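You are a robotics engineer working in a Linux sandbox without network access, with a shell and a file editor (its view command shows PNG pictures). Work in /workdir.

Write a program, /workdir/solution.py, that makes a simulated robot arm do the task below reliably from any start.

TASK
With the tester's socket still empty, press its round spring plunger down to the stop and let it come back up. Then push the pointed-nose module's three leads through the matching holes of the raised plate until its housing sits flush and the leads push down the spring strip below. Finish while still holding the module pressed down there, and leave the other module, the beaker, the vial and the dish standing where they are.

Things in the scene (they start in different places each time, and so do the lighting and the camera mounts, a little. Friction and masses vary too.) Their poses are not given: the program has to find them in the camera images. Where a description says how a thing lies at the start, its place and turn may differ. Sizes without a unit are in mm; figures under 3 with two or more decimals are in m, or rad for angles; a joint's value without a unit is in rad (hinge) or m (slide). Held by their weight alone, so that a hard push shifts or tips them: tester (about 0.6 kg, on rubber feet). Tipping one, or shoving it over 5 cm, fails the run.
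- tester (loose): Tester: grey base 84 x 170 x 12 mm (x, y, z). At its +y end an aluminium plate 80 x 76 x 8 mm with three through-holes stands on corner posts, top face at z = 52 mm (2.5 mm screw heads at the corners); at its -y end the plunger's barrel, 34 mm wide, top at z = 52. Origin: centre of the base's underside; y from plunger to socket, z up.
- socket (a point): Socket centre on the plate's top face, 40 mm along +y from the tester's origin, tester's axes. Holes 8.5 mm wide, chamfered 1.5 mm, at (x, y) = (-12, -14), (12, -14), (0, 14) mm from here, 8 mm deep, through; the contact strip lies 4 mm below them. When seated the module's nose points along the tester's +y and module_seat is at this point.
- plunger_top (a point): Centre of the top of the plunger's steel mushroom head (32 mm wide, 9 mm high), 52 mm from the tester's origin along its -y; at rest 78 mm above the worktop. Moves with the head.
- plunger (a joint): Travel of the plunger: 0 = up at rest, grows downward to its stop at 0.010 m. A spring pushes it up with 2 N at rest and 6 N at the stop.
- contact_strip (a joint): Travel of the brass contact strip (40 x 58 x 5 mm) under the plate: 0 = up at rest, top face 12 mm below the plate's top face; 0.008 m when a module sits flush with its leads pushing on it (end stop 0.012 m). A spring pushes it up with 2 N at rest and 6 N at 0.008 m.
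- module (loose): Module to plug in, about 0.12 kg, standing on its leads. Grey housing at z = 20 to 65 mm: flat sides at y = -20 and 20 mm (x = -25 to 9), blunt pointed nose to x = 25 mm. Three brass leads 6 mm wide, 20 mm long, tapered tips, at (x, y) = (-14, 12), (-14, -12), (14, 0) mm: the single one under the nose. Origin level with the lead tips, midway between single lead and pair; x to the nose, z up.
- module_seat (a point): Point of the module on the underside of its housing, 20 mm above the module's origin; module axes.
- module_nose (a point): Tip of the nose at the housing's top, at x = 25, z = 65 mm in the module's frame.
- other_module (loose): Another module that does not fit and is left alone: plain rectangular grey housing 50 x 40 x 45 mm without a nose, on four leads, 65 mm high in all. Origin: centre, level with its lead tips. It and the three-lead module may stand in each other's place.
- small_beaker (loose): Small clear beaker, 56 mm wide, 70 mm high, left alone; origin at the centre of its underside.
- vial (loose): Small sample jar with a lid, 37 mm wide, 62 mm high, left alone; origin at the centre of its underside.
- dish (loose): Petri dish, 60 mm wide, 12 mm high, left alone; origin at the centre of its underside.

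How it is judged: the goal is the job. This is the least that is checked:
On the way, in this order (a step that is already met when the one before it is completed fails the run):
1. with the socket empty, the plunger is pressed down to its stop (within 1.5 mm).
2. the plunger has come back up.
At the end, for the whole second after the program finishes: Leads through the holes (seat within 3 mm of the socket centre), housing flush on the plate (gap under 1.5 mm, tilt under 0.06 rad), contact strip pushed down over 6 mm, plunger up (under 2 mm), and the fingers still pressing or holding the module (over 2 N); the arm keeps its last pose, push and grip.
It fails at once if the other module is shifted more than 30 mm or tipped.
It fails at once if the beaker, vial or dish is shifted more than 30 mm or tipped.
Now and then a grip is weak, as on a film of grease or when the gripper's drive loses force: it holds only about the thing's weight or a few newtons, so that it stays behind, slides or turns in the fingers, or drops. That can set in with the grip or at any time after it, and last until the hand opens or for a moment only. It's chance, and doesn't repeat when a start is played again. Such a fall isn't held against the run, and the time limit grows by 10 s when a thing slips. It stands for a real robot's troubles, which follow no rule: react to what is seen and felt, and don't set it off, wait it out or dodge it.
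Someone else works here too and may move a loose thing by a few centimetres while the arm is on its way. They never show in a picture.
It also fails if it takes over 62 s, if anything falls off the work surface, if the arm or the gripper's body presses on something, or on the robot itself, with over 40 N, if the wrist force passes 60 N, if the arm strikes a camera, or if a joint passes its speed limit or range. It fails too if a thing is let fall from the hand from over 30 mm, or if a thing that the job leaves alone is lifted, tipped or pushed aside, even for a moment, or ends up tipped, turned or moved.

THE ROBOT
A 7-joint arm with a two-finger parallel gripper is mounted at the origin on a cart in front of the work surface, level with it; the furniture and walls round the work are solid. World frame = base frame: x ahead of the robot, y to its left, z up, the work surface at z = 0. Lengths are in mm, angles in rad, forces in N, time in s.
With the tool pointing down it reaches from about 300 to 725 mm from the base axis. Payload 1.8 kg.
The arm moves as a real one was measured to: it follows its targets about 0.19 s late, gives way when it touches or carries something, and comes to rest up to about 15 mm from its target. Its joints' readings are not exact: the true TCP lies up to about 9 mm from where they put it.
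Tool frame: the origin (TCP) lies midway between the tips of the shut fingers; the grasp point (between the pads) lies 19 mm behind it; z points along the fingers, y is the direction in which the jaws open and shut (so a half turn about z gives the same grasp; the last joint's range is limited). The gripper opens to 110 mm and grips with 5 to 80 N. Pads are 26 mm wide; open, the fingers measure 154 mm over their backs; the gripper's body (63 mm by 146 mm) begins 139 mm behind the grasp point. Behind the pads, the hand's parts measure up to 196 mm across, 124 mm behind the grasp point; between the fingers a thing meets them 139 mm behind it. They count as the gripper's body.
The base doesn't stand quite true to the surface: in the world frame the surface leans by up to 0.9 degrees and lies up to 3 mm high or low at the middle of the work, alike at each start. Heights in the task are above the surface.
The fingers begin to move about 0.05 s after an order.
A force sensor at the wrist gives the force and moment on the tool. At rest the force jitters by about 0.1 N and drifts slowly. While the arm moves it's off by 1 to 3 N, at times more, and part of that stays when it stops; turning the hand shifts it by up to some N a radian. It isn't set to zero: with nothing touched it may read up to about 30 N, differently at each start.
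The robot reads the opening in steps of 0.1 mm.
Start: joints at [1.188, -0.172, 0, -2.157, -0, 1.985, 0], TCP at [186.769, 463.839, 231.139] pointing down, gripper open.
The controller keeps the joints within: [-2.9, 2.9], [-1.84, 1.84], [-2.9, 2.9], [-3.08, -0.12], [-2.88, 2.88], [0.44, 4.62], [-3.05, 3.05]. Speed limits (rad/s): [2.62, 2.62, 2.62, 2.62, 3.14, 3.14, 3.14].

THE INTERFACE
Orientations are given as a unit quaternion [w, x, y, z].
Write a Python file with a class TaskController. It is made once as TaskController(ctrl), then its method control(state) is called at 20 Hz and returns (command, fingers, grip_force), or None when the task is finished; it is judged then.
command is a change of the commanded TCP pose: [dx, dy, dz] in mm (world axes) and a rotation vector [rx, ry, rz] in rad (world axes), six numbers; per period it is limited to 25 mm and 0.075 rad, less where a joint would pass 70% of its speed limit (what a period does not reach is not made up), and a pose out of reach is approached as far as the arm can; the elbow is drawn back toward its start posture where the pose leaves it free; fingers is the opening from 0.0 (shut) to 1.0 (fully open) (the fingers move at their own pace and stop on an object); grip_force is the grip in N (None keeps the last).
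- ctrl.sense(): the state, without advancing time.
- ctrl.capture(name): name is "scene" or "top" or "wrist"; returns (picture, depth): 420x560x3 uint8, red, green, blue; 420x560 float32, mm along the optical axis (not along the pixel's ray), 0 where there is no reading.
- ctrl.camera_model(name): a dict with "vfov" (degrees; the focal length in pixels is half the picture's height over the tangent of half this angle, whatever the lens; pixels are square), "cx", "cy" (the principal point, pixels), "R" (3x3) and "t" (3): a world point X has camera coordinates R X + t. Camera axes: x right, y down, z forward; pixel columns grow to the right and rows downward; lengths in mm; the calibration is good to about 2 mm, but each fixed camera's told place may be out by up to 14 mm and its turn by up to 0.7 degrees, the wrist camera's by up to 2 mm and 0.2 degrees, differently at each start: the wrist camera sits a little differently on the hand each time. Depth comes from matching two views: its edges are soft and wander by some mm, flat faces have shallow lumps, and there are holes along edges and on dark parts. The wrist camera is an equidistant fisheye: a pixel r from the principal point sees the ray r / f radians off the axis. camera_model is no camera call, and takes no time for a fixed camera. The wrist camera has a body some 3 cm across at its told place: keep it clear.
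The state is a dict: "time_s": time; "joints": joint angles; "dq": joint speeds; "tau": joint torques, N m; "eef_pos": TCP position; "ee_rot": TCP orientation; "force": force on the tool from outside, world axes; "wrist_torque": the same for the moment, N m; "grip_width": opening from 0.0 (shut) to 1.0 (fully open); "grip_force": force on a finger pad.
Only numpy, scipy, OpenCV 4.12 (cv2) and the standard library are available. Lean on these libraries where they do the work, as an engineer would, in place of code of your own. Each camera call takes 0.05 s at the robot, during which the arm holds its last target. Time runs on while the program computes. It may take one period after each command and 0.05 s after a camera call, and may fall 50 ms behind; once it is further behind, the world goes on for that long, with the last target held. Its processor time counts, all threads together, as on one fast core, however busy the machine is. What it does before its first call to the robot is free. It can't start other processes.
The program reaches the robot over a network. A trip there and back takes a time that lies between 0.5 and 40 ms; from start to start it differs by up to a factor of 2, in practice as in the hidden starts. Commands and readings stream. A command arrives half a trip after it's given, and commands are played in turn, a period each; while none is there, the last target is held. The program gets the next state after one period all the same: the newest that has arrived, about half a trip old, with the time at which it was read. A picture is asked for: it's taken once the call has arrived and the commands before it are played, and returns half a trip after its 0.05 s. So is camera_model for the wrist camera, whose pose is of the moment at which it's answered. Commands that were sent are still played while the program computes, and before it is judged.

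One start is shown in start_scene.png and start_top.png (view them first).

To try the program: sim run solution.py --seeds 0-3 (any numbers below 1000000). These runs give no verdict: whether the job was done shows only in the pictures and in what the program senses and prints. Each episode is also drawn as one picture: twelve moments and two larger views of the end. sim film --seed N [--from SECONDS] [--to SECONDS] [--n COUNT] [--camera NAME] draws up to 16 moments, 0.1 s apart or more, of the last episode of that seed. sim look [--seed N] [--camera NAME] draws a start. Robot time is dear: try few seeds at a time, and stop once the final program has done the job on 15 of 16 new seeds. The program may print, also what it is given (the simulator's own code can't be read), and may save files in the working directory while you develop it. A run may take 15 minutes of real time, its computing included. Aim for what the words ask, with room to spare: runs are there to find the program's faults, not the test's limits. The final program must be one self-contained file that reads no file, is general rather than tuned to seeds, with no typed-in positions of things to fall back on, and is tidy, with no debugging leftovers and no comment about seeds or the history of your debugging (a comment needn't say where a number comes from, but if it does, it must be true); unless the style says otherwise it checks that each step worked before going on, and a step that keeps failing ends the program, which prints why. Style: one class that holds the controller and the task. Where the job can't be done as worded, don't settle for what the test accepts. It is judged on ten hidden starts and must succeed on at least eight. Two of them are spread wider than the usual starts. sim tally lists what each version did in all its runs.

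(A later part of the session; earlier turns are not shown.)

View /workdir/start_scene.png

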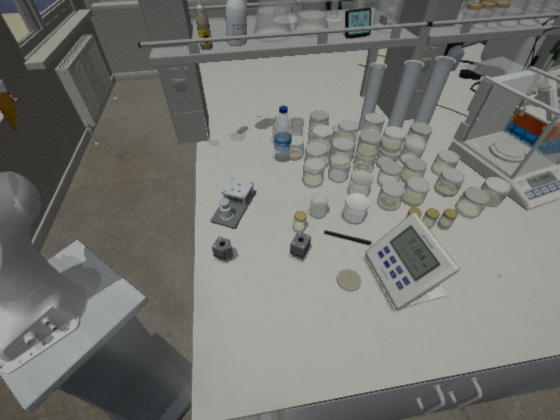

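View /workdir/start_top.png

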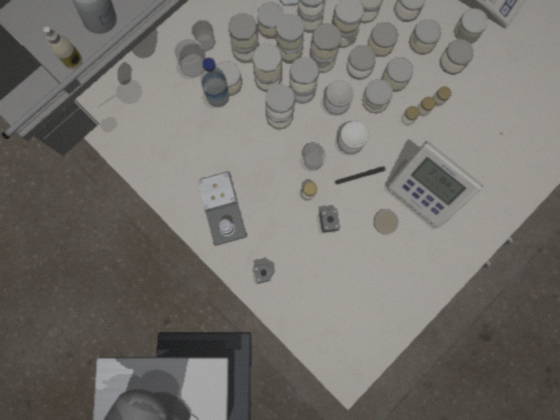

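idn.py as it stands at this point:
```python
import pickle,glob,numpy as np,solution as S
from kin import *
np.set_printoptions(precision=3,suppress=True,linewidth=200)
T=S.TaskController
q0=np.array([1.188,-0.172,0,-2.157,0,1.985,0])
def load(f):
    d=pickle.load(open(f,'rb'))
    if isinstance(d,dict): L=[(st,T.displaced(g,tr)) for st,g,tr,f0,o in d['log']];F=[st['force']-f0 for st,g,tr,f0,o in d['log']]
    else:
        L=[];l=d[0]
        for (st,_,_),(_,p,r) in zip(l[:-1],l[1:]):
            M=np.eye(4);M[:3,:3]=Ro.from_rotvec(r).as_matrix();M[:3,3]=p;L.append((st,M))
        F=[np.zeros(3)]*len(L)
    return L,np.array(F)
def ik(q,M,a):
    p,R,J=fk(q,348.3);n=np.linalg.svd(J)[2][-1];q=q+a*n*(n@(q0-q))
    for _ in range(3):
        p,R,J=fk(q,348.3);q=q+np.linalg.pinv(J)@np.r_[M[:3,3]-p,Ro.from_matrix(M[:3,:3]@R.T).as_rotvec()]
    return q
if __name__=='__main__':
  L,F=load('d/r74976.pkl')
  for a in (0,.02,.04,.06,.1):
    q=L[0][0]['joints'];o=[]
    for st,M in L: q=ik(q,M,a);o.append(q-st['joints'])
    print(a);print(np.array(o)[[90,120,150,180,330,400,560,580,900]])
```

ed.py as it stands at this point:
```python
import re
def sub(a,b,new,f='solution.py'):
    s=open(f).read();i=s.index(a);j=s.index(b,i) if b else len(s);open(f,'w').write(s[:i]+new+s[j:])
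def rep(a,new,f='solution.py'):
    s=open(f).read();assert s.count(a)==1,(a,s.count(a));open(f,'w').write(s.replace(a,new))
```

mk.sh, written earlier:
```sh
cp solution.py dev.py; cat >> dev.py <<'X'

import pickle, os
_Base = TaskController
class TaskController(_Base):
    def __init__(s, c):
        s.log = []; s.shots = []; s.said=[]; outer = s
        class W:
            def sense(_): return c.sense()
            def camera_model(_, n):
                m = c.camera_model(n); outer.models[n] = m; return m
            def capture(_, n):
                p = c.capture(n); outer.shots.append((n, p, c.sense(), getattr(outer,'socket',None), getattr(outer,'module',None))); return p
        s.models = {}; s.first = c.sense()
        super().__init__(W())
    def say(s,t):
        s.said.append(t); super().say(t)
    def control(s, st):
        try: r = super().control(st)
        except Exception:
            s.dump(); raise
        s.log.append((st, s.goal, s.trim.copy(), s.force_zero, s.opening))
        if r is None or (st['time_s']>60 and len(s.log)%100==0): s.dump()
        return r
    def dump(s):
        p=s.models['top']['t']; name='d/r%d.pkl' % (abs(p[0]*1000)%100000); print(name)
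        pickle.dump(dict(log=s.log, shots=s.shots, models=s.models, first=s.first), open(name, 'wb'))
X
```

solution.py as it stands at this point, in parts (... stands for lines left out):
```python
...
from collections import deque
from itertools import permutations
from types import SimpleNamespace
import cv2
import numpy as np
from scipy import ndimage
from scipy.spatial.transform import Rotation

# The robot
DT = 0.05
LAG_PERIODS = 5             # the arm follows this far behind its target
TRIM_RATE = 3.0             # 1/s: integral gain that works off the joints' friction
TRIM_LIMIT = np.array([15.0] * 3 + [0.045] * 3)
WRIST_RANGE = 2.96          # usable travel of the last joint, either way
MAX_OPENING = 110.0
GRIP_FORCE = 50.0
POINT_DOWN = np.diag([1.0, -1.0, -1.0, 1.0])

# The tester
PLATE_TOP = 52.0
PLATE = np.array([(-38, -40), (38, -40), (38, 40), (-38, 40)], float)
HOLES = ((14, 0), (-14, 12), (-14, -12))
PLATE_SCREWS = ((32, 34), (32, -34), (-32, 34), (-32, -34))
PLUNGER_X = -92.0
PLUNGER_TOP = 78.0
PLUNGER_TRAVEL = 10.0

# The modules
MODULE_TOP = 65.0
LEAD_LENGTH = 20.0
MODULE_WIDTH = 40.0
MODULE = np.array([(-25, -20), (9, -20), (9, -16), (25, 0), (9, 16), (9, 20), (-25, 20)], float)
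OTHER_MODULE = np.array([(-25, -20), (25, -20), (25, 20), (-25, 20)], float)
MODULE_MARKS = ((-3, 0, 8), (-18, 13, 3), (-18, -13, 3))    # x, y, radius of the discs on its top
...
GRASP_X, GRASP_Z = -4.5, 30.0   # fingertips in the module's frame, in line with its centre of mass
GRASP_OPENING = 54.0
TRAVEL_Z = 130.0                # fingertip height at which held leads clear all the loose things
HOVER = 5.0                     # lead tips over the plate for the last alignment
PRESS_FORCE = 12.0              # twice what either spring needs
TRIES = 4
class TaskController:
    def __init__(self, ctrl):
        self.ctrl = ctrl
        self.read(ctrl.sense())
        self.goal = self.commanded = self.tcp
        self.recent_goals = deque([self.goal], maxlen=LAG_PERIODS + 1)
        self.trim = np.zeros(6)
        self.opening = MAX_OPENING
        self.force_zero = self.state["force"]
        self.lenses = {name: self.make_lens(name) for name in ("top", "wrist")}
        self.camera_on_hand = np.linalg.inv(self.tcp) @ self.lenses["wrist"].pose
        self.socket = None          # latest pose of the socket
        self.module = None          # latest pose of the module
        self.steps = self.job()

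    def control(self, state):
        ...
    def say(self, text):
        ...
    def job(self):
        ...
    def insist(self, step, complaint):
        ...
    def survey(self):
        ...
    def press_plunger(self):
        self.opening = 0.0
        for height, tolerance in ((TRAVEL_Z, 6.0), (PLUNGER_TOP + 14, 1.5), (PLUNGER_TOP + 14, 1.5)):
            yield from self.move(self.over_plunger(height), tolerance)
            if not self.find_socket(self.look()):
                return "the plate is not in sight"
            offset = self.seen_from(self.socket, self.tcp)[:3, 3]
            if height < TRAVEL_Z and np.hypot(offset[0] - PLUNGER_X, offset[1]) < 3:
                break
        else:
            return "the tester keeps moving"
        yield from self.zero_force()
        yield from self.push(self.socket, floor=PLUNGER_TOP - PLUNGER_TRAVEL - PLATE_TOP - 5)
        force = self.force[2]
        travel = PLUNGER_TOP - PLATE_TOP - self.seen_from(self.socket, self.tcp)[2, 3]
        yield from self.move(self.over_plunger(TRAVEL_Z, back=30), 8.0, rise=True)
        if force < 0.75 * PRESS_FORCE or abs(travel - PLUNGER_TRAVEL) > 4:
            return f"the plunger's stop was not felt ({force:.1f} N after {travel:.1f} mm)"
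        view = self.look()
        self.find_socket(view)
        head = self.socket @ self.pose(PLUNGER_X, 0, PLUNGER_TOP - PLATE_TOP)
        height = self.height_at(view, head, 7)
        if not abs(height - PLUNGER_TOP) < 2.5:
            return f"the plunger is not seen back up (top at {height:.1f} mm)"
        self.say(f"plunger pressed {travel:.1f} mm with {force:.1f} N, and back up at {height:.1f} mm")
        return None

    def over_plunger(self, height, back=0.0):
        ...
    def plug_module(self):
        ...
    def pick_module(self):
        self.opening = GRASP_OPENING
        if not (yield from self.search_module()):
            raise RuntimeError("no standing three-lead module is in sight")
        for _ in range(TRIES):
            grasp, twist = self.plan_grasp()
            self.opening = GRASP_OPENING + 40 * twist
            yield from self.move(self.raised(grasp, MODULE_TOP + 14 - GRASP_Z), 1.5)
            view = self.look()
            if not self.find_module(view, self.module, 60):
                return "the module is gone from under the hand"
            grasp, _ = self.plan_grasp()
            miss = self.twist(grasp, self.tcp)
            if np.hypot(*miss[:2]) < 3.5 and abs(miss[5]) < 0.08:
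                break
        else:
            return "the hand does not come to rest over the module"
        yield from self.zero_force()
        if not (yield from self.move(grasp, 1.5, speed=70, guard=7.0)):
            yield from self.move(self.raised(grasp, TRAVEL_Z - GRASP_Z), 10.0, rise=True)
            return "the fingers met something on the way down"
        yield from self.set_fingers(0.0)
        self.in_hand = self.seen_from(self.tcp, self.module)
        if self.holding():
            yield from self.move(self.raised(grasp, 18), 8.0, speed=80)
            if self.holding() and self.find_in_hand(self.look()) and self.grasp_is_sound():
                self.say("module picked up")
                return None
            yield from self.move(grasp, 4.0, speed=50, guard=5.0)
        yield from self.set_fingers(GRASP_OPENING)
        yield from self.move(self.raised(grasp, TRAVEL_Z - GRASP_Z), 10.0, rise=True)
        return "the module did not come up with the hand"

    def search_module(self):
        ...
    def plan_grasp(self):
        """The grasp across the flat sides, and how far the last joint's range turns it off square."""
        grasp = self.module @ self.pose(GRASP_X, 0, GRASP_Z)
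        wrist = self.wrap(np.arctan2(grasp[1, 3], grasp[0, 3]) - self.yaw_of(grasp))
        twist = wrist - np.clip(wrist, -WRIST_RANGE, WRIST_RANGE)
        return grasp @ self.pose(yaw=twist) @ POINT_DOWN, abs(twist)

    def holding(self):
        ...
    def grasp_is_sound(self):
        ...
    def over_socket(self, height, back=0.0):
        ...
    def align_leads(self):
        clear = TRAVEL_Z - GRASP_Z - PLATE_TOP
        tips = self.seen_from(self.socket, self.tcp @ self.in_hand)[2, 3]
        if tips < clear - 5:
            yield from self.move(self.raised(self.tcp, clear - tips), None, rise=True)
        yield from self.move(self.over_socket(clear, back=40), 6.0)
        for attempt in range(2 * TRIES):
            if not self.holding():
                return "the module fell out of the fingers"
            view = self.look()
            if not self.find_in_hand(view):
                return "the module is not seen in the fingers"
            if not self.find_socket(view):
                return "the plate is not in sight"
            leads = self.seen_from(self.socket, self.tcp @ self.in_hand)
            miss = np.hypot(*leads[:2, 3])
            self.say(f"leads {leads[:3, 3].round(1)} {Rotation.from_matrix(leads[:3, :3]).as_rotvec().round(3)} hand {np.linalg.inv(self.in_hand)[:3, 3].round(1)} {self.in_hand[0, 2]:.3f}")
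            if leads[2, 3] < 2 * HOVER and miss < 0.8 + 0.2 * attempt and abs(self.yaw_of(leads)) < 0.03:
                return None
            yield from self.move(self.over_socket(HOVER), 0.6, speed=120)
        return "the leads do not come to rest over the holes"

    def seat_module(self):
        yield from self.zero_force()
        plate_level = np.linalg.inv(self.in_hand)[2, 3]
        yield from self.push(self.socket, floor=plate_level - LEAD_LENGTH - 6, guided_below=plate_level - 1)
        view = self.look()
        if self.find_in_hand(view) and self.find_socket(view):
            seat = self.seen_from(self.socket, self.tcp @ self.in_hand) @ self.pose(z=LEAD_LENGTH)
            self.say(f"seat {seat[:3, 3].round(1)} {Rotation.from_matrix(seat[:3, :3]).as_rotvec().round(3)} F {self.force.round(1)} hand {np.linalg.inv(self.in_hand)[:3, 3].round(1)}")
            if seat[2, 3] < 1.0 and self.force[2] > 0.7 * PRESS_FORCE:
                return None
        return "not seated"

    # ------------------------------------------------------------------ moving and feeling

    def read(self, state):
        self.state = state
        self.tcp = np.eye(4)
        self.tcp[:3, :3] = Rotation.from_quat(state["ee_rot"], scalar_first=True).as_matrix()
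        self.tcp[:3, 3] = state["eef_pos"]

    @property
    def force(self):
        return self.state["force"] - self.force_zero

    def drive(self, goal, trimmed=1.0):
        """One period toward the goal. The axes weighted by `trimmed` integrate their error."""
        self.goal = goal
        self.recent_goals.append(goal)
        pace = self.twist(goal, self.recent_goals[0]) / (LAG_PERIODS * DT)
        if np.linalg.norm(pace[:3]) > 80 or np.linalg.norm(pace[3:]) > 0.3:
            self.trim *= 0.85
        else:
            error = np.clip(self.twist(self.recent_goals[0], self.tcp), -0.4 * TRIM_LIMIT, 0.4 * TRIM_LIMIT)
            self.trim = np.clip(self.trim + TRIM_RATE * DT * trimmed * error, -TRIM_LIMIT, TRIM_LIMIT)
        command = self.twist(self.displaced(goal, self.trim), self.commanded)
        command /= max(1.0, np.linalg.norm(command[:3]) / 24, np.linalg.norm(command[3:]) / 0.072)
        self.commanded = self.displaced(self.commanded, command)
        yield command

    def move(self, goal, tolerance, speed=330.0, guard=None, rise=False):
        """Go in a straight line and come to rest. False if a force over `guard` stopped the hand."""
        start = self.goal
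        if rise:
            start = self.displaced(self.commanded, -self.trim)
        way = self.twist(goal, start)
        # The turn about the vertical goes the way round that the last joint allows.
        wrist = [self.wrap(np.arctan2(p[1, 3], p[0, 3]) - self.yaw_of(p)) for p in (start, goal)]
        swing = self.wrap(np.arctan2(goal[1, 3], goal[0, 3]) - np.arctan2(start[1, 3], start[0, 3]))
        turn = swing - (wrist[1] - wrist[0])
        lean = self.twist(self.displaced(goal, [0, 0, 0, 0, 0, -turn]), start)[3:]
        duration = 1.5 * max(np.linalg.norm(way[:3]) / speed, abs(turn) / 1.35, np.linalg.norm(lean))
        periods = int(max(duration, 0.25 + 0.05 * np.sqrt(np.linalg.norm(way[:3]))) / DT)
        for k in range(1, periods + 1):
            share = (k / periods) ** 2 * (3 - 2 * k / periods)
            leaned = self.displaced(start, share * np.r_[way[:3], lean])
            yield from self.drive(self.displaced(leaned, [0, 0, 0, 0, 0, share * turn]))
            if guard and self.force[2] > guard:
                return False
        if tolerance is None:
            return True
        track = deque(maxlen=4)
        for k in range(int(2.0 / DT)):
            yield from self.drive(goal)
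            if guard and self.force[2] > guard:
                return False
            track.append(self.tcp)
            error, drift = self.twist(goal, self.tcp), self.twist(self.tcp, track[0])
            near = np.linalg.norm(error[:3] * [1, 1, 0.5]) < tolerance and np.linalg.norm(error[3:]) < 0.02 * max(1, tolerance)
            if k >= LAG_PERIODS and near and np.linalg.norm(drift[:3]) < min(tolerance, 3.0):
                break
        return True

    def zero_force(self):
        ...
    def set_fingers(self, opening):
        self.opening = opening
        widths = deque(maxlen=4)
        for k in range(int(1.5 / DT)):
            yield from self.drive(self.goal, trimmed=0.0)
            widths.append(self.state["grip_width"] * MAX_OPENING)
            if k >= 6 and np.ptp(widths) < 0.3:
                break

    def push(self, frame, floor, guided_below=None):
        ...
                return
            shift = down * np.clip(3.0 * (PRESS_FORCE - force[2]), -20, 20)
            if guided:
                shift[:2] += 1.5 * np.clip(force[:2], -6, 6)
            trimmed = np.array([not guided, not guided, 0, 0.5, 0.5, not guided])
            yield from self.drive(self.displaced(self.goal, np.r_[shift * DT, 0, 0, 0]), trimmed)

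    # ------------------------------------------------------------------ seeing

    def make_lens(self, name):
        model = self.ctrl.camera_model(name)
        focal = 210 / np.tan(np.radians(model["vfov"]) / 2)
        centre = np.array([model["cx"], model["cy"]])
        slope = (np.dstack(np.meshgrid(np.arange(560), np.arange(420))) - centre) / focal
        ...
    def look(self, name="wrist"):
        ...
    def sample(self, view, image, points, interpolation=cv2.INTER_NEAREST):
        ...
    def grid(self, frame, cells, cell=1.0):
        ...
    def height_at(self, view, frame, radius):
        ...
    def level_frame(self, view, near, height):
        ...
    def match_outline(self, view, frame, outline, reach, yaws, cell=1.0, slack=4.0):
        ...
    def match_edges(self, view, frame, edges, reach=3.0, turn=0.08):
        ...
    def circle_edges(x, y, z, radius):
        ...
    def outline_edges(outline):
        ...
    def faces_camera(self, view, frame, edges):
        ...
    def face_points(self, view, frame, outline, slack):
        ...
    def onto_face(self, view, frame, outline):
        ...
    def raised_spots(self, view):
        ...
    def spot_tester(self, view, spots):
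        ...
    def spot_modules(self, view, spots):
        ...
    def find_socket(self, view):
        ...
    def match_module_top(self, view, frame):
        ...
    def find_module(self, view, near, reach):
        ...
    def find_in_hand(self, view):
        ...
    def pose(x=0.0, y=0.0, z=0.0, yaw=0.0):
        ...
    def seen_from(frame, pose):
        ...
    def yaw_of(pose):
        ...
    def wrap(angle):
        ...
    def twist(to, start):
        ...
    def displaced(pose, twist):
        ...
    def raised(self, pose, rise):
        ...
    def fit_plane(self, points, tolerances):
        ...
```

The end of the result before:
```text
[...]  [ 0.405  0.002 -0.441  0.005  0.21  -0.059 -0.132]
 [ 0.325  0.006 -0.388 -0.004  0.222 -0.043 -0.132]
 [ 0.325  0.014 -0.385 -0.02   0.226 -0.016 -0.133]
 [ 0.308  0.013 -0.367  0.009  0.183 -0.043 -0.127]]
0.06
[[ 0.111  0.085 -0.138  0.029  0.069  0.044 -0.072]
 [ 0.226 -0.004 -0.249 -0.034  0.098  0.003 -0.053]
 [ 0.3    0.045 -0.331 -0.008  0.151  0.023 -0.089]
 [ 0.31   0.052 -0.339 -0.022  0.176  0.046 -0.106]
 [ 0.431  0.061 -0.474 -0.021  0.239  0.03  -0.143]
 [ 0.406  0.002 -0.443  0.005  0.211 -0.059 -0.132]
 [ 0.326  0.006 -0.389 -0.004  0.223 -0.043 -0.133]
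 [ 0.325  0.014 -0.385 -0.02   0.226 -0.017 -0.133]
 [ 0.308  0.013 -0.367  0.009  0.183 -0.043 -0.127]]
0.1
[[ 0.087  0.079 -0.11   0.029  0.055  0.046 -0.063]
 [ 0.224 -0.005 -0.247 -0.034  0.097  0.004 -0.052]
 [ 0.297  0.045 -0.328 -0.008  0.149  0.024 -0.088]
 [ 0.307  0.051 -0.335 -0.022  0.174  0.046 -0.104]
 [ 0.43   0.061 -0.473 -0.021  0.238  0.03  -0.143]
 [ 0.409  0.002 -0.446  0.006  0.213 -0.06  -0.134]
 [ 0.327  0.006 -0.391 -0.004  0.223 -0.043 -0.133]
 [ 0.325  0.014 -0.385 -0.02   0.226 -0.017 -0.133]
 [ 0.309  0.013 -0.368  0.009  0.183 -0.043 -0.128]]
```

```bash
cd /workdir; cat > idn2.py <<'E'
from idn import *
def ik(q,M,a):
    p,R,J=fk(q,348.3);n=np.linalg.svd(J)[2][-1];q=q+a*n*(n[2]*(0-q[2]))
    for _ in range(3):
        p,R,J=fk(q,348.3);q=q+np.linalg.pinv(J)@np.r_[M[:3,3]-p,Ro.from_matrix(M[:3,:3]@R.T).as_rotvec()]
    return q
def data(a):
  out=[]
  for f in sorted(glob.glob('d/[qr]*.pkl'))[:5]:
    L,F=load(f);q=L[0][0]['joints'];o=[]
    for st,M in L: q=ik(q,M,a);o.append(q)
    out.append((np.array([s['time_s'] for s,_ in L]),np.array(o),np.array([s['joints'] for s,_ in L]),np.array([s['tau'] for s,_ in L]),F))
  return out
if __name__=='__main__':
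  for a in (.03,.04,.05,.06):
    D=data(a);print(a,[np.std((qc-q)[:,2]).round(4) for t,qc,q,_,_ in D])
  D=data(.05);pickle.dump(D,open('d/id.pk','wb'))
  X=[];V=[];Js=[]
  for t,qc,q,tau,F in D:
    v=np.gradient(q,t,axis=0);acc=np.gradient(v,t,axis=0)
    for i in range(3,len(t)-2):
        if abs(F[i,2])<2: X.append((qc[i-2]-q[i],v[i],acc[i],q[i]))
  X=np.array(X);e,v,acc,q=X.transpose(1,0,2)
  Kx=np.diag([750e-6]*3+[15]*3);JK=np.array([(lambda J:J.T@Kx@J)(fk(x,107)[2]) for x in q])
  slow=(abs(v).max(1)<.08)&(abs(acc).max(1)<.15)
  for nm,tq in(('joint',e*1e3),('hybrid',e*[40,30,50,25,35,25,10]+np.einsum('nij,nj->ni',JK,e))):
    print(nm)
    for j in range(7):
      print(j+1,[ (int(k.sum()),np.percentile(tq[k,j],[10,50,90])) for s in(1,-1) for k in[slow&(s*v[:,j]>.002)&(s*v[:,j]<.02)]])
E
python3 idn2.py
```

```text
0.03 [np.float64(0.0268), np.float64(0.0243), np.float64(0.0239), np.float64(0.0288), np.float64(0.0287)]
0.04 [np.float64(0.029), np.float64(0.0278), np.float64(0.0273), np.float64(0.0228), np.float64(0.0295)]
0.05 [np.float64(0.0403), np.float64(0.0421), np.float64(0.042), np.float64(0.0353), np.float64(0.0461)]
0.06 [np.float64(0.0514), np.float64(0.0543), np.float64(0.0545), np.float64(0.0476), np.float64(0.0608)]
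joint
1 [(435, array([ 6.05 , 13.028, 32.009])), (268, array([-39.747, -27.643, -19.499]))]
2 [(131, array([-0.032,  9.497, 13.552])), (127, array([-26.601, -19.438, -13.186]))]
3 [(232, array([20.715, 29.948, 39.792])), (496, array([-30.295, -18.059,  -7.995]))]
4 [(172, array([ 3.268, 12.193, 19.807])), (88, array([-31.672, -20.047, -10.636]))]
5 [(163, array([19.157, 23.213, 26.078])), (285, array([-39.196, -27.414, -21.18 ]))]
6 [(50, array([15.049, 19.599, 26.062])), (273, array([-32.689, -29.078, -22.992]))]
7 [(440, array([15.895, 24.604, 33.768])), (121, array([-24.553, -20.272,  -9.321]))]
hybrid
1 [(435, array([-0.255,  0.632,  1.678])), (268, array([-2.695, -1.728, -1.426]))]
2 [(131, array([-1.213,  0.088,  1.523])), (127, array([-4.925, -3.46 , -2.287]))]
3 [(232, array([0.425, 0.901, 1.431])), (496, array([-1.483, -0.905, -0.562]))]
4 [(172, array([1.069, 1.547, 2.601])), (88, array([-2.776, -1.867, -1.419]))]
5 [(163, array([0.845, 0.914, 1.008])), (285, array([-1.427, -1.049, -0.925]))]
6 [(50, array([0.457, 0.655, 0.786])), (273, array([-0.961, -0.74 , -0.618]))]
7 [(440, array([0.392, 0.442, 0.483])), (121, array([-0.396, -0.348, -0.327]))]
```

```bash
cd /workdir; cat > idn3.py <<'E'
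from idn2 import *
def frames(q):
    T=np.eye(4);o=[]
    for (a,d,al),t in zip(DH,q):
        ca,sa,c,s=np.cos(al),np.sin(al),np.cos(t),np.sin(t)
        T=T@np.array([[c,-s,0,a],[s*ca,c*ca,-sa,-d*sa],[s*sa,c*sa,ca,d*ca],[0,0,0,1]]);o.append(T)
    return o
def Yg(q):
    Fr=frames(q);Y=np.zeros((7,28))
    for l,T in enumerate(Fr):
        for j in range(l+1):
            z=Fr[j][:3,2];Y[j,4*l]=np.cross(z,(T[:3,3]-Fr[j][:3,3])/1e3)[2]
            Y[j,4*l+1:4*l+4]=np.cross(z,T[:3,:3].T)[:,2]
    return Y
if __name__=='__main__':
 for a in(.035,):
  D=data(a)
  for lag in (1,2,3):
   for L in (107,348.3):
    A=[];B=[];V=[];N=[]
    for t,qc,q,tau,F in D:
      v=np.gradient(q,t,axis=0);acc=np.gradient(v,t,axis=0);vc=np.gradient(qc,t,axis=0)
      for i in range(4,len(t)-2,2):
        if abs(F[i,2])<2 and abs(F[i]).max()<2 and abs(v[i]).max()<.06 and abs(vc[i-3:i+1]).max()<.08 and abs(q[i,2])<.15 and t[i]<21:
            e=qc[i-lag]-q[i];J=fk(q[i],L)[2];J[:3]/=1e3
            n=np.linalg.svd(J)[2][-1]*[40,30,50,25,35,25,10];n/=np.linalg.norm(n);P=np.eye(7)-np.outer(n,n)
            a_=np.c_[np.diag(e),J[:3].T@J[:3]@e,J[3:].T@J[3:]@e,-np.diag(v[i]),Yg(q[i])]
            A.append(P@a_);B.append(P@tau[i]);V.append(v[i])
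    A=np.array(A);B=np.array(B);x=np.linalg.lstsq(np.vstack(A),B.ravel(),rcond=1e-7)[0]
    print(lag,L,len(B),x[:7].round(0),x[7:9].round(1),x[9:16].round(1),(A@x-B).std(0))
    if lag==2 and L==107: th=x[16:]
  X=[]
  for t,qc,q,tau,F in D:
      v=np.gradient(q,t,axis=0);acc=np.gradient(v,t,axis=0)
      for i in range(len(t)):
        if abs(F[i]).max()<2 and t[i]<21 and abs(acc[i]).max()<.15: X.append((tau[i]-Yg(q[i])@th,v[i]))
  tq,v=np.array(X).transpose(1,0,2)
  for j in range(7):
      print(j+1,[ (int(k.sum()),np.percentile(tq[k,j],[10,50,90])) for s in(1,-1) for k in[(s*v[:,j]>.003)&(s*v[:,j]<.03)]])
E
python3 idn3.py
```

```text
1 107 168 [54. 41. 85. 26. 34. 27.  9.] [293.3  14.4] [-0.5 23.  39.5 12.4  7.5  5.7  2.5] [0.224 0.222 0.184 0.14  0.115 0.072 0.042]
1 348.3 168 [87. 60. 94. 23. 33. 28. 13.] [135.8   5.5] [-10.8  15.7  18.    6.7   6.2   9.    0.1] [0.269 0.2   0.22  0.245 0.137 0.139 0.071]
2 107 168 [46. 42. 73. 25. 34. 26.  8.] [339.4  15.1] [ 0.2 24.  36.4 13.3  6.9  4.5  2.6] [0.214 0.173 0.174 0.13  0.101 0.062 0.035]
2 348.3 168 [83. 62. 86. 24. 33. 27. 14.] [148.8   5.2] [-12.6  14.9  13.9   8.    5.7   7.7  -0.2] [0.269 0.172 0.219 0.239 0.13  0.135 0.071]
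3 107 168 [38. 40. 61. 25. 34. 25.  8.] [388.2  15.8] [ 0.5 22.8 32.2 13.2  5.7  2.9  2.5] [0.205 0.139 0.165 0.127 0.089 0.06  0.03 ]
3 348.3 168 [80. 62. 78. 25. 33. 26. 14.] [160.8   4.8] [-14.8  12.3   9.8   8.3   4.7   6.1  -0.7] [0.269 0.171 0.219 0.236 0.124 0.133 0.072]
1 [(33, array([-0.398, -0.286,  0.173])), (197, array([-1.681, -1.494, -1.313]))]
2 [(17, array([0.625, 0.68 , 0.759])), (73, array([-1.987, -1.659, -1.311]))]
3 [(179, array([-0.051,  0.095,  0.542])), (47, array([-1.794, -0.362, -0.163]))]
4 [(51, array([0.271, 0.378, 0.544])), (75, array([-1.376, -1.161, -0.969]))]
5 [(7, array([0.746, 0.752, 0.79 ])), (156, array([-1.011, -0.927, -0.875]))]
6 [(55, array([0.655, 0.691, 0.724])), (47, array([-1.027, -0.976, -0.877]))]
7 [(151, array([0.341, 0.347, 0.356])), (16, array([-0.353, -0.346, -0.341]))]
```

```bash
cd /workdir; cat > idn4.py <<'E'
from idn3 import *
from scipy.optimize import least_squares
Kq=np.array([40,30,50,25,35,25,10.]);Dq=np.array([4,6,5,5,3,2,1.])
def KD(q):
    J=fk(q,107)[2];J[:3]/=1e3
    return np.diag(Kq)+J.T@np.diag([400]*3+[15]*3)@J,np.diag(Dq)+J.T@np.diag([37]*3+[2]*3)@J
if __name__=='__main__':
 for a in (.033,.036):
  D=data(a)
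  for run in D:
    t,qc,q,tau,F=run;X=[]
    v=np.gradient(q,t,axis=0);acc=np.gradient(v,t,axis=0)
    for i in range(3,len(t)):
        if abs(F[i]).max()<2 and abs(acc[i]).max()<.15 and abs(v[i]).max()<.08 and abs(q[i,2])<.12:
            K,Dm=KD(q[i]);X.append((K@(qc[i-2]-q[i])-Dm@v[i],v[i]))
    tq,v=np.array(X).transpose(1,0,2)
    print(a,' | '.join(' '.join('%5.2f(%.2f)'%(np.median(tq[k,j]),np.std(tq[k,j])) if k.sum()>3 else '    -      ' for s in(1,-1) for k in[(s*v[:,j]>.002)&(s*v[:,j]<.03)]) for j in range(7)))
E
python3 idn4.py
```

```text
0.033     -       -0.18(0.39) |     -       -1.79(0.08) | -0.80(0.41) -0.35(0.09) |  0.82(0.16)     -       |     -       -0.35(0.16) |  0.66(0.01) -0.80(0.05) |  0.30(0.03) -0.31(0.00)
0.033  0.45(0.12)  0.17(0.38) |     -       -1.76(0.06) | -0.79(0.16) -0.43(0.25) |  0.78(0.12) -0.96(0.06) |     -       -0.27(0.24) |  0.66(0.01) -0.81(0.04) |  0.40(0.06) -0.33(0.01)
0.033  0.18(0.19) -0.58(0.17) | -0.02(0.29) -2.34(0.52) | -0.40(0.17)  0.00(0.19) |  1.02(0.15) -1.13(0.25) |  0.72(0.04) -0.76(0.02) |  0.69(0.04) -0.80(0.06) |  0.37(0.03) -0.28(0.01)
0.033  0.11(0.18) -0.92(0.19) | -0.01(0.41) -2.54(0.43) |     -       -0.26(0.38) |  1.18(0.26) -0.90(0.16) |  0.64(0.05) -0.91(0.29) |  0.68(0.02) -0.82(0.04) |  0.40(0.06) -0.34(0.08)
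0.033 -0.34(0.07) -0.20(0.14) |  0.49(0.12) -1.99(0.39) | -1.07(0.16) -0.44(0.08) |  0.70(0.23) -1.04(0.36) |  0.63(0.04) -0.78(0.02) |     -       -0.85(0.06) |  0.37(0.01) -0.30(0.01)
0.036     -       -0.55(0.27) |     -       -1.79(0.08) | -0.38(0.29) -0.51(0.15) |  0.82(0.16)     -       |     -       -0.52(0.10) |  0.67(0.01) -0.80(0.05) |  0.33(0.02) -0.32(0.00)
0.036  0.66(0.04) -0.18(0.37) |     -       -1.76(0.06) | -0.22(0.10) -0.64(0.10) |  0.78(0.12) -0.96(0.06) |     -       -0.48(0.15) |  0.66(0.01) -0.81(0.03) |  0.41(0.04) -0.34(0.00)
0.036  0.28(0.17) -0.95(0.10) | -0.02(0.29) -2.33(0.52) |  0.04(0.09) -0.15(0.18) |  1.02(0.15) -1.13(0.25) |  0.78(0.04) -0.80(0.02) |  0.69(0.04) -0.80(0.06) |  0.37(0.03) -0.29(0.01)
0.036  0.16(0.17) -1.17(0.12) | -0.01(0.41) -2.54(0.43) |     -       -0.40(0.30) |  1.18(0.26) -0.90(0.16) |  0.70(0.04) -0.91(0.19) |  0.68(0.02) -0.82(0.04) |  0.40(0.04) -0.33(0.08)
0.036 -0.25(0.06) -0.77(0.14) |  0.49(0.12) -1.99(0.39) | -0.33(0.14) -0.57(0.08) |  0.70(0.22) -1.05(0.36) |  0.69(0.03) -0.82(0.03) |     -       -0.85(0.06) |  0.37(0.01) -0.31(0.01)
```

```bash
cd /workdir; cat > arm.py <<'E'
from idn4 import *
MASS=[4.97,.65,3.23,3.59,1.23,1.67,1.9];COM=np.array([[0,0,-48],[-3,-29,3],[27,39,-66],[-53,104,27],[-12,41,-38],[60,-14,-10],[5,0,130.]])
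def Mq(q,arm):
    Fr=frames(q);M=np.diag(arm).copy()
    for l,T in enumerate(Fr):
        c=T[:3,:3]@COM[l]+T[:3,3];Jv=np.zeros((3,7));Jw=np.zeros((3,7))
        Z=np.array([F[:3,2] for F in Fr[:l+1]]);O=np.array([F[:3,3] for F in Fr[:l+1]])
        Jv[:,:l+1]=np.cross(Z,(c-O)/1e3).T;Jw[:,:l+1]=Z.T
        M+=MASS[l]*Jv.T@Jv+.012*Jw.T@Jw
    return M
class Arm:
    def __init__(s,q,f=(.65,1.15,.35,.95,.77,.75,.34),b=(-.2,-.9,-.1,0,-.04,-.07,.03),delay=8,arm=(.4,.4,.4,.4,.1,.1,.1),a=.036):
        s.q=q.copy();s.qc=q.copy();s.v=np.zeros(7);s.f=np.array(f);s.b=np.array(b);s.buf=[q.copy()]*delay;s.arm=np.array(arm);s.a=a;s.fr=np.zeros(7);s.F=np.zeros(3)
    def step(s,M=None):
        q1=ik(s.qc,M,s.a) if M is not None else s.qc;K,D=KD(s.q);h=.01;Mm=Mq(s.q,s.arm);W=np.linalg.inv(Mm+h*D+h*h*K);ext=fk(s.q,348.3)[2][:3].T@s.F/1e3
        for k in range(5):
            s.buf.append(s.qc+(q1-s.qc)*(k+1)/5);qd=s.buf.pop(0)
            v=W@(Mm@s.v+h*(K@(qd-s.q)-s.b+s.fr+ext))
            for it in range(6):
                for j in range(7):
                    n=min(max(s.fr[j]-v[j]/(h*W[j,j]),-s.f[j]),s.f[j]);v+=W[:,j]*(h*(n-s.fr[j]));s.fr[j]=n
            s.v=v;s.q=s.q+h*v
        s.qc=q1
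    def state(s,t):
        p,R,J=fk(s.q,348.3);return dict(time_s=t,joints=s.q.copy(),dq=s.v.copy(),eef_pos=p,ee_rot=Ro.from_matrix(R).as_quat(scalar_first=True),force=s.F.copy(),grip_width=.35,grip_force=0)
if __name__=='__main__':
  L,F=load('d/r74976.pkl')
  for kw in (dict(delay=0),dict(delay=3),dict(delay=6),dict(delay=9),dict(delay=3,arm=(.1,)*7),dict(delay=6,arm=(.1,)*7)):
    A=Arm(L[0][0]['joints'],**kw);E=[]
    for i,(st,M) in enumerate(L[:590]):
        if i: 
            for k in range(int(round((st['time_s']-L[i-1][0]['time_s'])/.05))-1): A.step()
        E.append(fk(A.q,348.3)[0]-st['eef_pos']);A.F=F[i]*[0,0,1]*(F[i,2]>2)-[0,0,1.2*(st['time_s']>20.6)];A.step(M)
    E=np.array(E);print(kw,np.sqrt((E**2).mean(0)),np.median(abs(E),0))
E
time python3 arm.py
```

```text
{'delay': 0} [5.519 9.686 4.773] [1.172 1.425 1.716]
{'delay': 3} [4.175 7.195 3.734] [1.049 1.308 1.629]
{'delay': 6} [2.979 4.74  2.742] [0.882 1.179 1.55 ]
{'delay': 9} [2.193 2.459 1.903] [0.616 0.974 1.507]
{'delay': 3, 'arm': (0.1, 0.1, 0.1, 0.1, 0.1, 0.1, 0.1)} [4.31  7.246 3.793] [1.08  1.336 1.654]
{'delay': 6, 'arm': (0.1, 0.1, 0.1, 0.1, 0.1, 0.1, 0.1)} [3.088 4.792 2.798] [0.862 1.146 1.605]

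real	0m6.606s
user	0m6.990s
sys	0m0.130s
```

```bash
cd /workdir; sed -i 's/for kw in (dict(delay=0).*/for kw in (dict(delay=10),dict(delay=11),dict(delay=12),dict(delay=11,arm=(.7,)*4+(.2,)*3),dict(delay=11,arm=(.15,)*4+(.05,)*3)):/' arm.py; python3 arm.py
cat > tune.py <<'E'
from arm import *
from collections import deque
from multiprocessing import Pool
import itertools
FR=np.array([.65,1.15,.35,.95,.77,.75,.34])
class C(T):
    def __init__(s,A,P):
        s.P=P;s.read(A.state(0));s.goal=s.commanded=s.tcp;s.recent_goals=deque([s.goal],maxlen=P['lag']+1);s.trim=np.zeros(6);s.force_zero=np.zeros(3)
    def drive(s,goal,trimmed=1.):
        P=s.P;pace=s.twist(goal,s.goal)/.05;s.goal=goal;s.recent_goals.append(goal);q=s.state['joints']
        J=fk(q,348.3)[2];K,D=KD(q);error=s.twist(s.recent_goals[0],s.tcp);Ji=np.linalg.pinv(J)
        way=s.twist(goal,s.recent_goals[0])/(P['lag']*.05)
        slow=np.linalg.norm(way[:3])<P['slow'] and np.linalg.norm(way[3:])<.2
        if slow: s.trim=np.clip(s.trim+P['ki']*.05*trimmed*np.clip(error,-.3*S.TRIM_LIMIT,.3*S.TRIM_LIMIT),-S.TRIM_LIMIT,S.TRIM_LIMIT)
        n=(np.eye(7)-Ji@J)[:,2]
        want=Ji@(pace+P['lam']*error*trimmed)-P['nul']*.72*n*q[2]
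        lead=J@np.linalg.solve(K,P['c']*FR*np.tanh(want/P['v0'])+[-.2,-.9,-.1,0,0,0,0])
        s.lead=lead if not hasattr(s,'lead') else s.lead+P['flt']*(lead-s.lead)
        command=s.twist(s.displaced(goal,s.trim+s.lead),s.commanded)
        command/=max(1.0,np.linalg.norm(command[:3])/24,np.linalg.norm(command[3:])/0.072)
        s.commanded=s.displaced(s.commanded,command);yield command
def trial(P,seed):
    r=np.random.default_rng(seed);M0=T.pose(r.uniform(400,500),r.uniform(-500,-200),130,r.uniform(-2,1))@S.POINT_DOWN
    q=np.array([-.6,.2,0,-2,0,2.2,0])
    for k in range(1,11): p,R,_=fk(q,348.3);X=np.eye(4);X[:3,:3]=R;X[:3,3]=p;q=ik(q,T.displaced(X,T.twist(M0,X)*.5),.5)
    A=Arm(q,f=FR*r.uniform(.85,1.15,7),b=np.array([-.2,-.9,-.1,0,-.04,-.07,.03])+r.normal(0,1,7)*[.1,.3,.05,.1,.03,.03,.01],delay=int(r.integers(10,14)));A.F=np.array([0,0,-1.2*(seed%2)])
    c=C(A,P);G=T.pose(r.uniform(600,700),r.uniform(-200,-70),0,r.uniform(-.1,.7));out={};t=[0]
    def sc():
        yield from c.move(G@T.pose(-40,0,130)@S.POINT_DOWN,6.);out['t1']=t[0]
        G2=G@T.pose(0,0,90)@S.POINT_DOWN
        yield from c.move(G2,.8,speed=120);out['t2']=t[0]-out['t1'];t0=t[0];out['e2']=np.linalg.norm(c.twist(G2,c.tcp)[:2])
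        G2=T.pose(*r.normal(0,1.3,2))@G2
        yield from c.move(G2,.8,speed=120);out['t3']=t[0]-t0;out['e3']=np.linalg.norm(c.twist(G2,c.tcp)[:2]);m=0
        for k in range(60):
            yield from c.drive(T.pose(z=-k*P['vz']*.05)@G2,np.array([1,1,0,1,1,1]));e=c.twist(G2,c.tcp)
            if 3<e[2]<9:m=max(m,np.linalg.norm(e[:2]))
        out['desc']=m
    for cmd in sc(): A.step(c.commanded);t[0]+=.05;c.read(A.state(t[0]))
    return list(out.values())
def ev(P):
    o=np.array([trial(P,s) for s in range(10)]);return o.mean(0).round(2),o.max(0).round(2)
base=dict(lag=5,slow=40,ki=1.,lam=3,nul=1,c=.85,v0=.004,flt=1.,vz=15)
if __name__=='__main__':
    import sys
    vs=eval(sys.argv[1]);base.update(eval(sys.argv[2]) if len(sys.argv)>2 else {})
    with Pool(4) as p:
        for v,o in zip(vs,p.map(ev,[{**base,**v} for v in vs])): print(*o,v)
E
export OMP_NUM_THREADS=1 OPENBLAS_NUM_THREADS=1; time python3 tune.py "[{},dict(c=0,ki=3),dict(c=.7),dict(c=1),dict(ki=.5),dict(ki=2),dict(lam=1),dict(lam=6),dict(v0=.002),dict(v0=.008),dict(nul=0),dict(flt=.5),dict(vz=8),dict(vz=25),dict(lag=6),dict(slow=20)]"
```

```text
{'delay': 10} [2.112 1.857 1.7  ] [0.532 0.841 1.392]
{'delay': 11} [2.149 1.512 1.563] [0.597 0.62  1.313]
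{'delay': 12} [2.297 1.602 1.511] [0.584 0.663 1.255]
{'delay': 11, 'arm': (0.7, 0.7, 0.7, 0.7, 0.2, 0.2, 0.2)} [2.291 1.614 1.623] [0.92  0.772 1.281]
{'delay': 11, 'arm': (0.15, 0.15, 0.15, 0.15, 0.05, 0.05, 0.05)} [2.103 1.488 1.556] [0.5   0.566 1.345]
[1.91 2.5  1.07 1.   0.65 1.41] [2.55 2.7  1.5  2.3  0.9  2.1 ] {}
[2.08 2.68 1.35 1.95 1.4  1.95] [2.6  2.7  2.59 2.3  2.72 7.01] {'c': 0, 'ki': 3}
[1.96 2.38 1.3  1.13 0.62 1.52] [2.55 2.7  2.23 2.15 0.79 2.48] {'c': 0.7}
[1.92 1.99 0.64 0.64 0.51 0.85] [2.55 2.55 0.8  0.95 0.75 1.96] {'c': 1}
[1.9  2.59 1.13 1.06 0.69 1.16] [2.55 2.7  1.9  2.   0.79 1.85] {'ki': 0.5}
[2.01 2.22 0.47 0.92 0.5  1.03] [2.55 2.6  0.79 1.6  0.78 2.77] {'ki': 2}
[1.91 2.59 1.48 1.61 0.78 1.83] [2.55 2.7  1.95 2.25 0.96 4.78] {'lam': 1}
[1.94 2.42 0.96 0.78 0.58 1.39] [2.55 2.7  1.43 1.35 0.79 2.21] {'lam': 6}
[1.91 2.44 0.99 0.84 0.59 1.45] [2.55 2.7  1.36 1.6  0.79 2.31] {'v0': 0.002}
[1.94 2.59 1.32 1.02 0.67 1.79] [2.55 2.7  1.9  2.25 0.89 3.96] {'v0': 0.008}
[1.99 2.54 1.24 0.95 0.6  1.52] [2.55 2.7  2.21 1.75 0.77 2.01] {'nul': 0}
[1.93 2.48 1.01 0.85 0.62 1.56] [2.55 2.7  1.47 1.4  0.78 2.13] {'flt': 0.5}
[1.91 2.5  1.07 1.   0.65 1.25] [2.55 2.7  1.5  2.3  0.9  2.1 ] {'vz': 8}
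[1.91 2.5  1.07 1.   0.65 1.41] [2.55 2.7  1.5  2.3  0.9  2.05] {'vz': 25}
[1.85 2.52 0.96 0.86 0.61 1.43] [2.55 2.7  1.44 1.65 0.79 2.46] {'lag': 6}
[1.91 2.49 0.99 0.83 0.61 1.48] [2.55 2.7  1.41 1.35 0.79 2.05] {'slow': 20}

real	0m16.967s
user	1m4.053s
sys	0m0.069s
```

```bash
cd /workdir; export OMP_NUM_THREADS=1 OPENBLAS_NUM_THREADS=1
sed -i "s/+\[-.2,-.9,-.1,0,0,0,0\])/+np.array([-.2,-.9,-.1,0,0,0,0])*P['b']+P['d']*D@Ji@pace)/; s/vz=15)/vz=15,b=1,d=0)/; s/range(10)\]/range(16)]/" tune.py
python3 tune.py "[{},dict(c=1.1),dict(c=.9),dict(ki=1),dict(ki=3),dict(lam=3),dict(lam=10),dict(nul=0),dict(flt=.5),dict(lag=5),dict(lag=7),dict(slow=40),dict(slow=10),dict(b=0),dict(d=.3),dict(d=.5,lag=4)]" "dict(c=1,ki=2,lam=6,lag=6,slow=20)"
```

```text
[1.9  2.11 0.55 0.64 0.49 0.72] [2.55 2.7  0.86 0.9  0.78 1.89] {}
[1.88 2.22 0.63 0.82 0.52 0.85] [2.55 2.7  0.9  2.25 0.74 1.25] {'c': 1.1}
[1.89 2.19 0.57 0.77 0.52 0.87] [2.55 2.7  0.86 1.25 0.78 1.93] {'c': 0.9}
[1.88 1.85 0.49 0.67 0.48 0.77] [2.55 2.35 0.75 0.95 0.79 1.79] {'ki': 1}
[1.91 2.54 0.52 0.65 0.47 0.83] [2.55 2.7  0.76 0.9  0.78 1.96] {'ki': 3}
[1.85 2.2  0.55 0.78 0.5  0.96] [2.55 2.7  1.03 1.3  0.79 2.64] {'lam': 3}
[1.92 2.28 0.56 0.8  0.61 1.03] [2.55 2.7  1.11 1.55 0.76 2.1 ] {'lam': 10}
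[1.99 2.59 1.15 1.4  0.78 1.24] [2.55 2.7  2.19 2.3  1.74 2.06] {'nul': 0}
[1.92 2.42 0.61 0.68 0.49 0.81] [2.55 2.7  1.01 1.   0.74 1.86] {'flt': 0.5}
[1.96 2.07 0.52 0.67 0.49 0.66] [2.55 2.5  0.78 1.   0.79 1.37] {'lag': 5}
[1.78 2.16 0.57 0.67 0.47 0.66] [2.55 2.45 0.79 1.   0.78 1.51] {'lag': 7}
[1.91 2.12 0.51 0.66 0.53 0.71] [2.55 2.55 0.79 1.   0.79 1.9 ] {'slow': 40}
[1.9  2.12 0.57 0.63 0.49 0.82] [2.55 2.7  0.91 0.85 0.76 1.9 ] {'slow': 10}
[1.88 2.08 0.57 0.64 0.48 0.71] [2.55 2.45 0.78 0.9  0.77 1.66] {'b': 0}
[1.8  1.88 0.53 0.63 0.53 0.72] [2.55 2.35 0.78 0.8  0.78 1.55] {'d': 0.3}
[1.93 2.23 0.58 0.71 0.53 0.79] [2.55 2.7  1.1  1.05 0.78 1.59] {'d': 0.5, 'lag': 4}
```

```bash
cd /workdir; cat > e3.py <<'E'
from ed import *
sub("LAG_PERIODS = 5","WRIST_RANGE",'''LAG_PERIODS = 6             # the arm follows this far behind its target
TRIM_RATE = 1.3             # 1/s: integral gain on what the friction model leaves over
TRIM_LIMIT = np.array([12.0] * 3 + [0.04] * 3)
LINKS = ((0, 333, 0), (0, 0, -1), (0, 316, 1), (82.5, 0, 1), (-82.5, 384, -1), (0, 0, 1), (88, 0, 1))  # a, d, quarter turns
FLANGE = 107.0
JOINT_STIFFNESS = np.array([40, 30, 50, 25, 35, 25, 10.0])          # N m/rad
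FLANGE_STIFFNESS = np.array([400e-6] * 3 + [15.0] * 3)              # N m/mm^2, N m/rad
JOINT_FRICTION = np.array([0.65, 1.15, 0.35, 0.95, 0.77, 0.75, 0.34])   # N m
ELBOW_RATE = 0.72           # 1/s: how fast the robot draws its third joint back to zero
''')
sub("    def drive(","    def move(",'''    def jacobians(self):
        """Jacobians of the TCP and of the flange at the present joint angles."""
        link, axes, origins = np.eye(4), [], []
        for (a, d, quarters), angle in zip(LINKS, self.state["joints"]):
            c, s = 1 - abs(quarters), quarters
            link = link @ [[1, 0, 0, a], [0, c, -s, 0], [0, s, c, 0], [0, 0, 0, 1]] @ self.pose(z=d, yaw=angle)
            axes.append(link[:3, 2])
            origins.append(link[:3, 3])
        ends = (self.tcp[:3, 3], origins[-1] + FLANGE * axes[-1])
        return [np.hstack([np.cross(axes, end - origins), axes]).T for end in ends]

    def friction_lead(self, velocity):
        """How far the target must lead the TCP for each joint to break free the way it should turn."""
        tcp, flange = self.jacobians()
        inverse = np.linalg.pinv(tcp)
        elbow = -ELBOW_RATE * self.state["joints"][2] * (np.eye(7) - inverse @ tcp)[:, 2]
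        torque = JOINT_FRICTION * np.tanh((inverse @ velocity + elbow) / 0.004)
        stiffness = np.diag(JOINT_STIFFNESS) + flange.T * FLANGE_STIFFNESS @ flange
        return tcp @ np.linalg.solve(stiffness, torque)

    def drive(self, goal, firm=1.0):
        """One period toward the goal. Errors are worked off along the axes weighted by `firm`."""
        velocity = self.twist(goal, self.goal) / DT
        self.goal = goal
        self.recent_goals.append(goal)
        error = firm * self.twist(self.recent_goals[0], self.tcp)
        pace = self.twist(goal, self.recent_goals[0]) / (LAG_PERIODS * DT)
        if np.linalg.norm(pace[:3]) < 25 and np.linalg.norm(pace[3:]) < 0.2:
            step = TRIM_RATE * DT * np.clip(error, -0.3 * TRIM_LIMIT, 0.3 * TRIM_LIMIT)
            self.trim = np.clip(self.trim + step, -TRIM_LIMIT, TRIM_LIMIT)
        self.lead = self.friction_lead(velocity + 5.0 * error) if np.any(firm) else self.lead
        command = self.twist(self.displaced(goal, self.trim + self.lead), self.commanded)
        command /= max(1.0, np.linalg.norm(command[:3]) / 24, np.linalg.norm(command[3:]) / 0.072)
        self.commanded = self.displaced(self.commanded, command)
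        yield command

''')
rep("        self.trim = np.zeros(6)\n","        self.trim = self.lead = np.zeros(6)\n")
rep('''        if rise:
            start = self.displaced(self.commanded, -self.trim)
''','')
rep("guard=None, rise=False)","guard=None)")
s=open('solution.py').read().replace(", rise=True","").replace("trimmed=0.0","firm=0.0");open('solution.py','w').write(s)
sub("    def push(","    # ------------------------------------------------------------------ seeing",'''    def push(self, floor, guided_below=-np.inf, free_above=np.inf):
        """Push down along the socket's axis until PRESS_FORCE is held; heights are the fingertips'.

        Ends early below `floor`, and on meeting anything over `free_above`. Once a contact guides
        the hand, it yields sideways in place of holding its line.
        """
        down = -self.socket[:3, 2]
        guided, steady = False, 0
        for _ in range(int(6.0 / DT)):
            height = self.seen_from(self.socket, self.tcp)[2, 3]
            force = self.force
            guided |= force[2] > 2.5 or height < guided_below
            steady = steady + 1 if force[2] > 0.85 * PRESS_FORCE else 0
            if steady >= 6 or height < floor or (height > free_above and force[2] > 0.6 * PRESS_FORCE):
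                return
            velocity = down * np.clip(4.0 * (PRESS_FORCE - force[2]), -20, 20)
            if guided:
                velocity[:2] += np.clip(force[:2], -6, 6)
            firm = np.array([not guided, not guided, 0, 1, 1, not guided], float)
            yield from self.drive(self.displaced(self.goal, np.r_[velocity * DT, 0, 0, 0]), firm * (force[2] < 7))

''')
rep("self.push(self.socket, floor=PLUNGER","self.push(floor=PLUNGER")
sub("    def seat_module","    # ------------------------------------------------------------------ moving",'''    def seat_module(self):
        yield from self.zero_force()
        for _ in range(TRIES):
            level = np.linalg.inv(self.in_hand)[2, 3]
            yield from self.push(level - LEAD_LENGTH - 5, guided_below=level - 2, free_above=level - 6)
            view = self.look()
            if not (self.holding() and self.find_in_hand(view) and self.find_socket(view)):
                return "the module is lost from the fingers"
            seat = self.seen_from(self.socket, self.tcp @ self.in_hand) @ self.pose(z=LEAD_LENGTH)
            gap, tilt = seat[2, 3], np.hypot(*seat[:2, 2])
            self.say(f"gap {gap:.1f} mm, {np.hypot(*seat[:2, 3]):.1f} mm off centre, tilt {tilt:.3f} rad, "
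                     f"push {self.force[2]:.1f} N, grip {self.state['grip_force']:.0f} N")
            if gap > LEAD_LENGTH - 6:
                return "the leads did not enter the holes"
            if gap < 0.9 and tilt < 0.04 and self.force[2] > 0.7 * PRESS_FORCE and self.grasp_is_sound():
                return None
            yield from self.regrasp_in_socket()
        return "the module does not go down flush"

    def regrasp_in_socket(self):
        """Take a fresh grip while the holes hold the module upright on the strip."""
        self.say("taking a fresh grip")
        self.module = self.socket @ self.pose(z=-STRIP_DEPTH)
        self.in_hand = np.linalg.inv(self.pose(GRASP_X, 0, GRASP_Z) @ POINT_DOWN)
        grasp = self.module @ np.linalg.inv(self.in_hand)
        yield from self.move(self.tcp, None)
        yield from self.set_fingers(GRASP_OPENING)
        yield from self.move(grasp, 2.0, speed=70)
        yield from self.zero_force()
        yield from self.set_fingers(0.0)

''')
rep("PLUNGER_X = ","STRIP_DEPTH = 12.0\nPLUNGER_X = ")
sub("        clear = TRAVEL_Z - GRASP_Z","        for attempt in",'''        clear = TRAVEL_Z - GRASP_Z - PLATE_TOP
        leads = self.seen_from(self.socket, self.tcp @ self.in_hand)[:3, 3]
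        if np.hypot(*leads[:2]) > 15:
            yield from self.move(self.raised(self.goal, clear - leads[2]), None)
            yield from self.move(self.over_socket(clear, back=30), 8.0)
        else:
            yield from self.move(self.over_socket(HOVER), 1.5, speed=120)
''')
rep("self.over_socket(HOVER), 0.6","self.over_socket(HOVER), 0.8")
rep("miss < 0.8 + 0.2","miss < 1.0 + 0.2")
rep("            yield from self.move(grasp, 4.0, speed=50, guard=5.0)","        if self.holding():\n            yield from self.move(grasp, 4.0, speed=50, guard=5.0)")
E
python3 e3.py; sh mk.sh; sim run dev.py --seeds 1,3-5 | grep -v "spot\|tester\|   module [0-9]"
```

```text
seed 1: ran (26.12 s, 0.58 s of it while the program computed)
  peaks (forces smoothed over 0.04 s; joint_speed as a share of its limit): {'wrist_N': 12.93, 'joint_speed': 0.43}
  printed:
      9.7 s  plunger pressed 10.5 mm with 12.4 N, and back up at 78.0 mm
     16.6 s  module picked up
     18.9 s  leads [-30.4   2.   43.7] [0.009 0.008 0.017] hand [-5.2 -2.  30.2] 0.007
     21.1 s  leads [-1.9 -0.9  5.4] [-0.001 -0.001 -0.002] hand [-5.4 -2.  30.2] 0.003
     21.9 s  leads [-0.1 -0.5  5.1] [-0.002  0.     0.   ] hand [-5.4 -1.9 30.2] 0.003
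     24.7 s  gap 0.0 mm, 1.2 mm off centre, tilt 0.007 rad, push 12.5 N, grip 50 N
     24.7 s  done: the module is seated and held down
    d/r74976.pkl
seed 3: ran (25.87 s, 0.54 s of it while the program computed)
  peaks (forces smoothed over 0.04 s; joint_speed as a share of its limit): {'wrist_N': 12.38, 'joint_speed': 0.4}; upsets: ['module was moved 25 mm at 9.8 s']
  printed:
      9.0 s  plunger pressed 11.2 mm with 11.6 N, and back up at 78.1 mm
     16.3 s  module picked up
     19.3 s  leads [-30.5   1.9  46.5] [0.004 0.002 0.009] hand [-5.3 -0.6 30. ] 0.004
     20.9 s  leads [-1.6 -2.7  5.4] [-0.003  0.002 -0.012] hand [-5.3 -0.6 30. ] 0.005
     21.7 s  leads [-0.4 -0.3  4.8] [-0.001  0.003  0.001] hand [-5.3 -0.6 30. ] 0.006
     24.5 s  gap 0.1 mm, 1.3 mm off centre, tilt 0.006 rad, push 12.6 N, grip 50 N
     24.5 s  done: the module is seated and held down
    d/r89860.pkl
seed 4: ran (26.16 s, 0.57 s of it while the program computed)
  peaks (forces smoothed over 0.04 s; joint_speed as a share of its limit): {'wrist_N': 12.05, 'joint_speed': 0.43}
  printed:
      9.2 s  plunger pressed 8.6 mm with 11.3 N, and back up at 78.0 mm
     16.1 s  module picked up
     19.3 s  leads [-29.9  -0.1  46.4] [ 0.001  0.003 -0.011] hand [-6.1 -0.6 30.1] 0.004
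     21.0 s  leads [ 0.6 -1.2  6.3] [-0.003 -0.003  0.002] hand [-6.2 -0.5 30.2] 0.002
     21.7 s  leads [ 0.1 -0.3  5.7] [-0.001 -0.001 -0.005] hand [-6.1 -0.5 30.1] 0.003
     24.8 s  gap 0.0 mm, 1.1 mm off centre, tilt 0.006 rad, push 11.3 N, grip 50 N
     24.8 s  done: the module is seated and held down
    d/r77102.pkl
seed 5: ran (24.41 s, 0.57 s of it while the program computed)
  peaks (forces smoothed over 0.04 s; joint_speed as a share of its limit): {'wrist_N': 12.77, 'joint_speed': 0.24}
  printed:
      9.3 s  plunger pressed 8.1 mm with 11.7 N, and back up at 78.4 mm
     15.1 s  module picked up
     17.7 s  leads [-29.2   0.4  46.4] [ 0.003 -0.002 -0.022] hand [-3.9 -0.1 30.3] 0.008
     19.5 s  leads [-0.6 -2.   5.9] [-0.003  0.001  0.014] hand [-4.  -0.1 30.3] 0.007
     20.3 s  leads [-0.5  0.   5.5] [-0.     0.004  0.013] hand [-3.8 -0.2 30.3] 0.011
     23.0 s  gap 0.3 mm, 1.4 mm off centre, tilt 0.005 rad, push 12.0 N, grip 50 N
     23.0 s  done: the module is seated and held down
    d/r80663.pkl
seed 1 drawn, picture: /workdir/pics/film_15_1.png
seed 3 drawn, picture: /workdir/pics/film_15_3.png
seed 4 drawn, picture: /workdir/pics/film_15_4.png
seed 5 drawn, picture: /workdir/pics/film_15_5.png
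4 run
```

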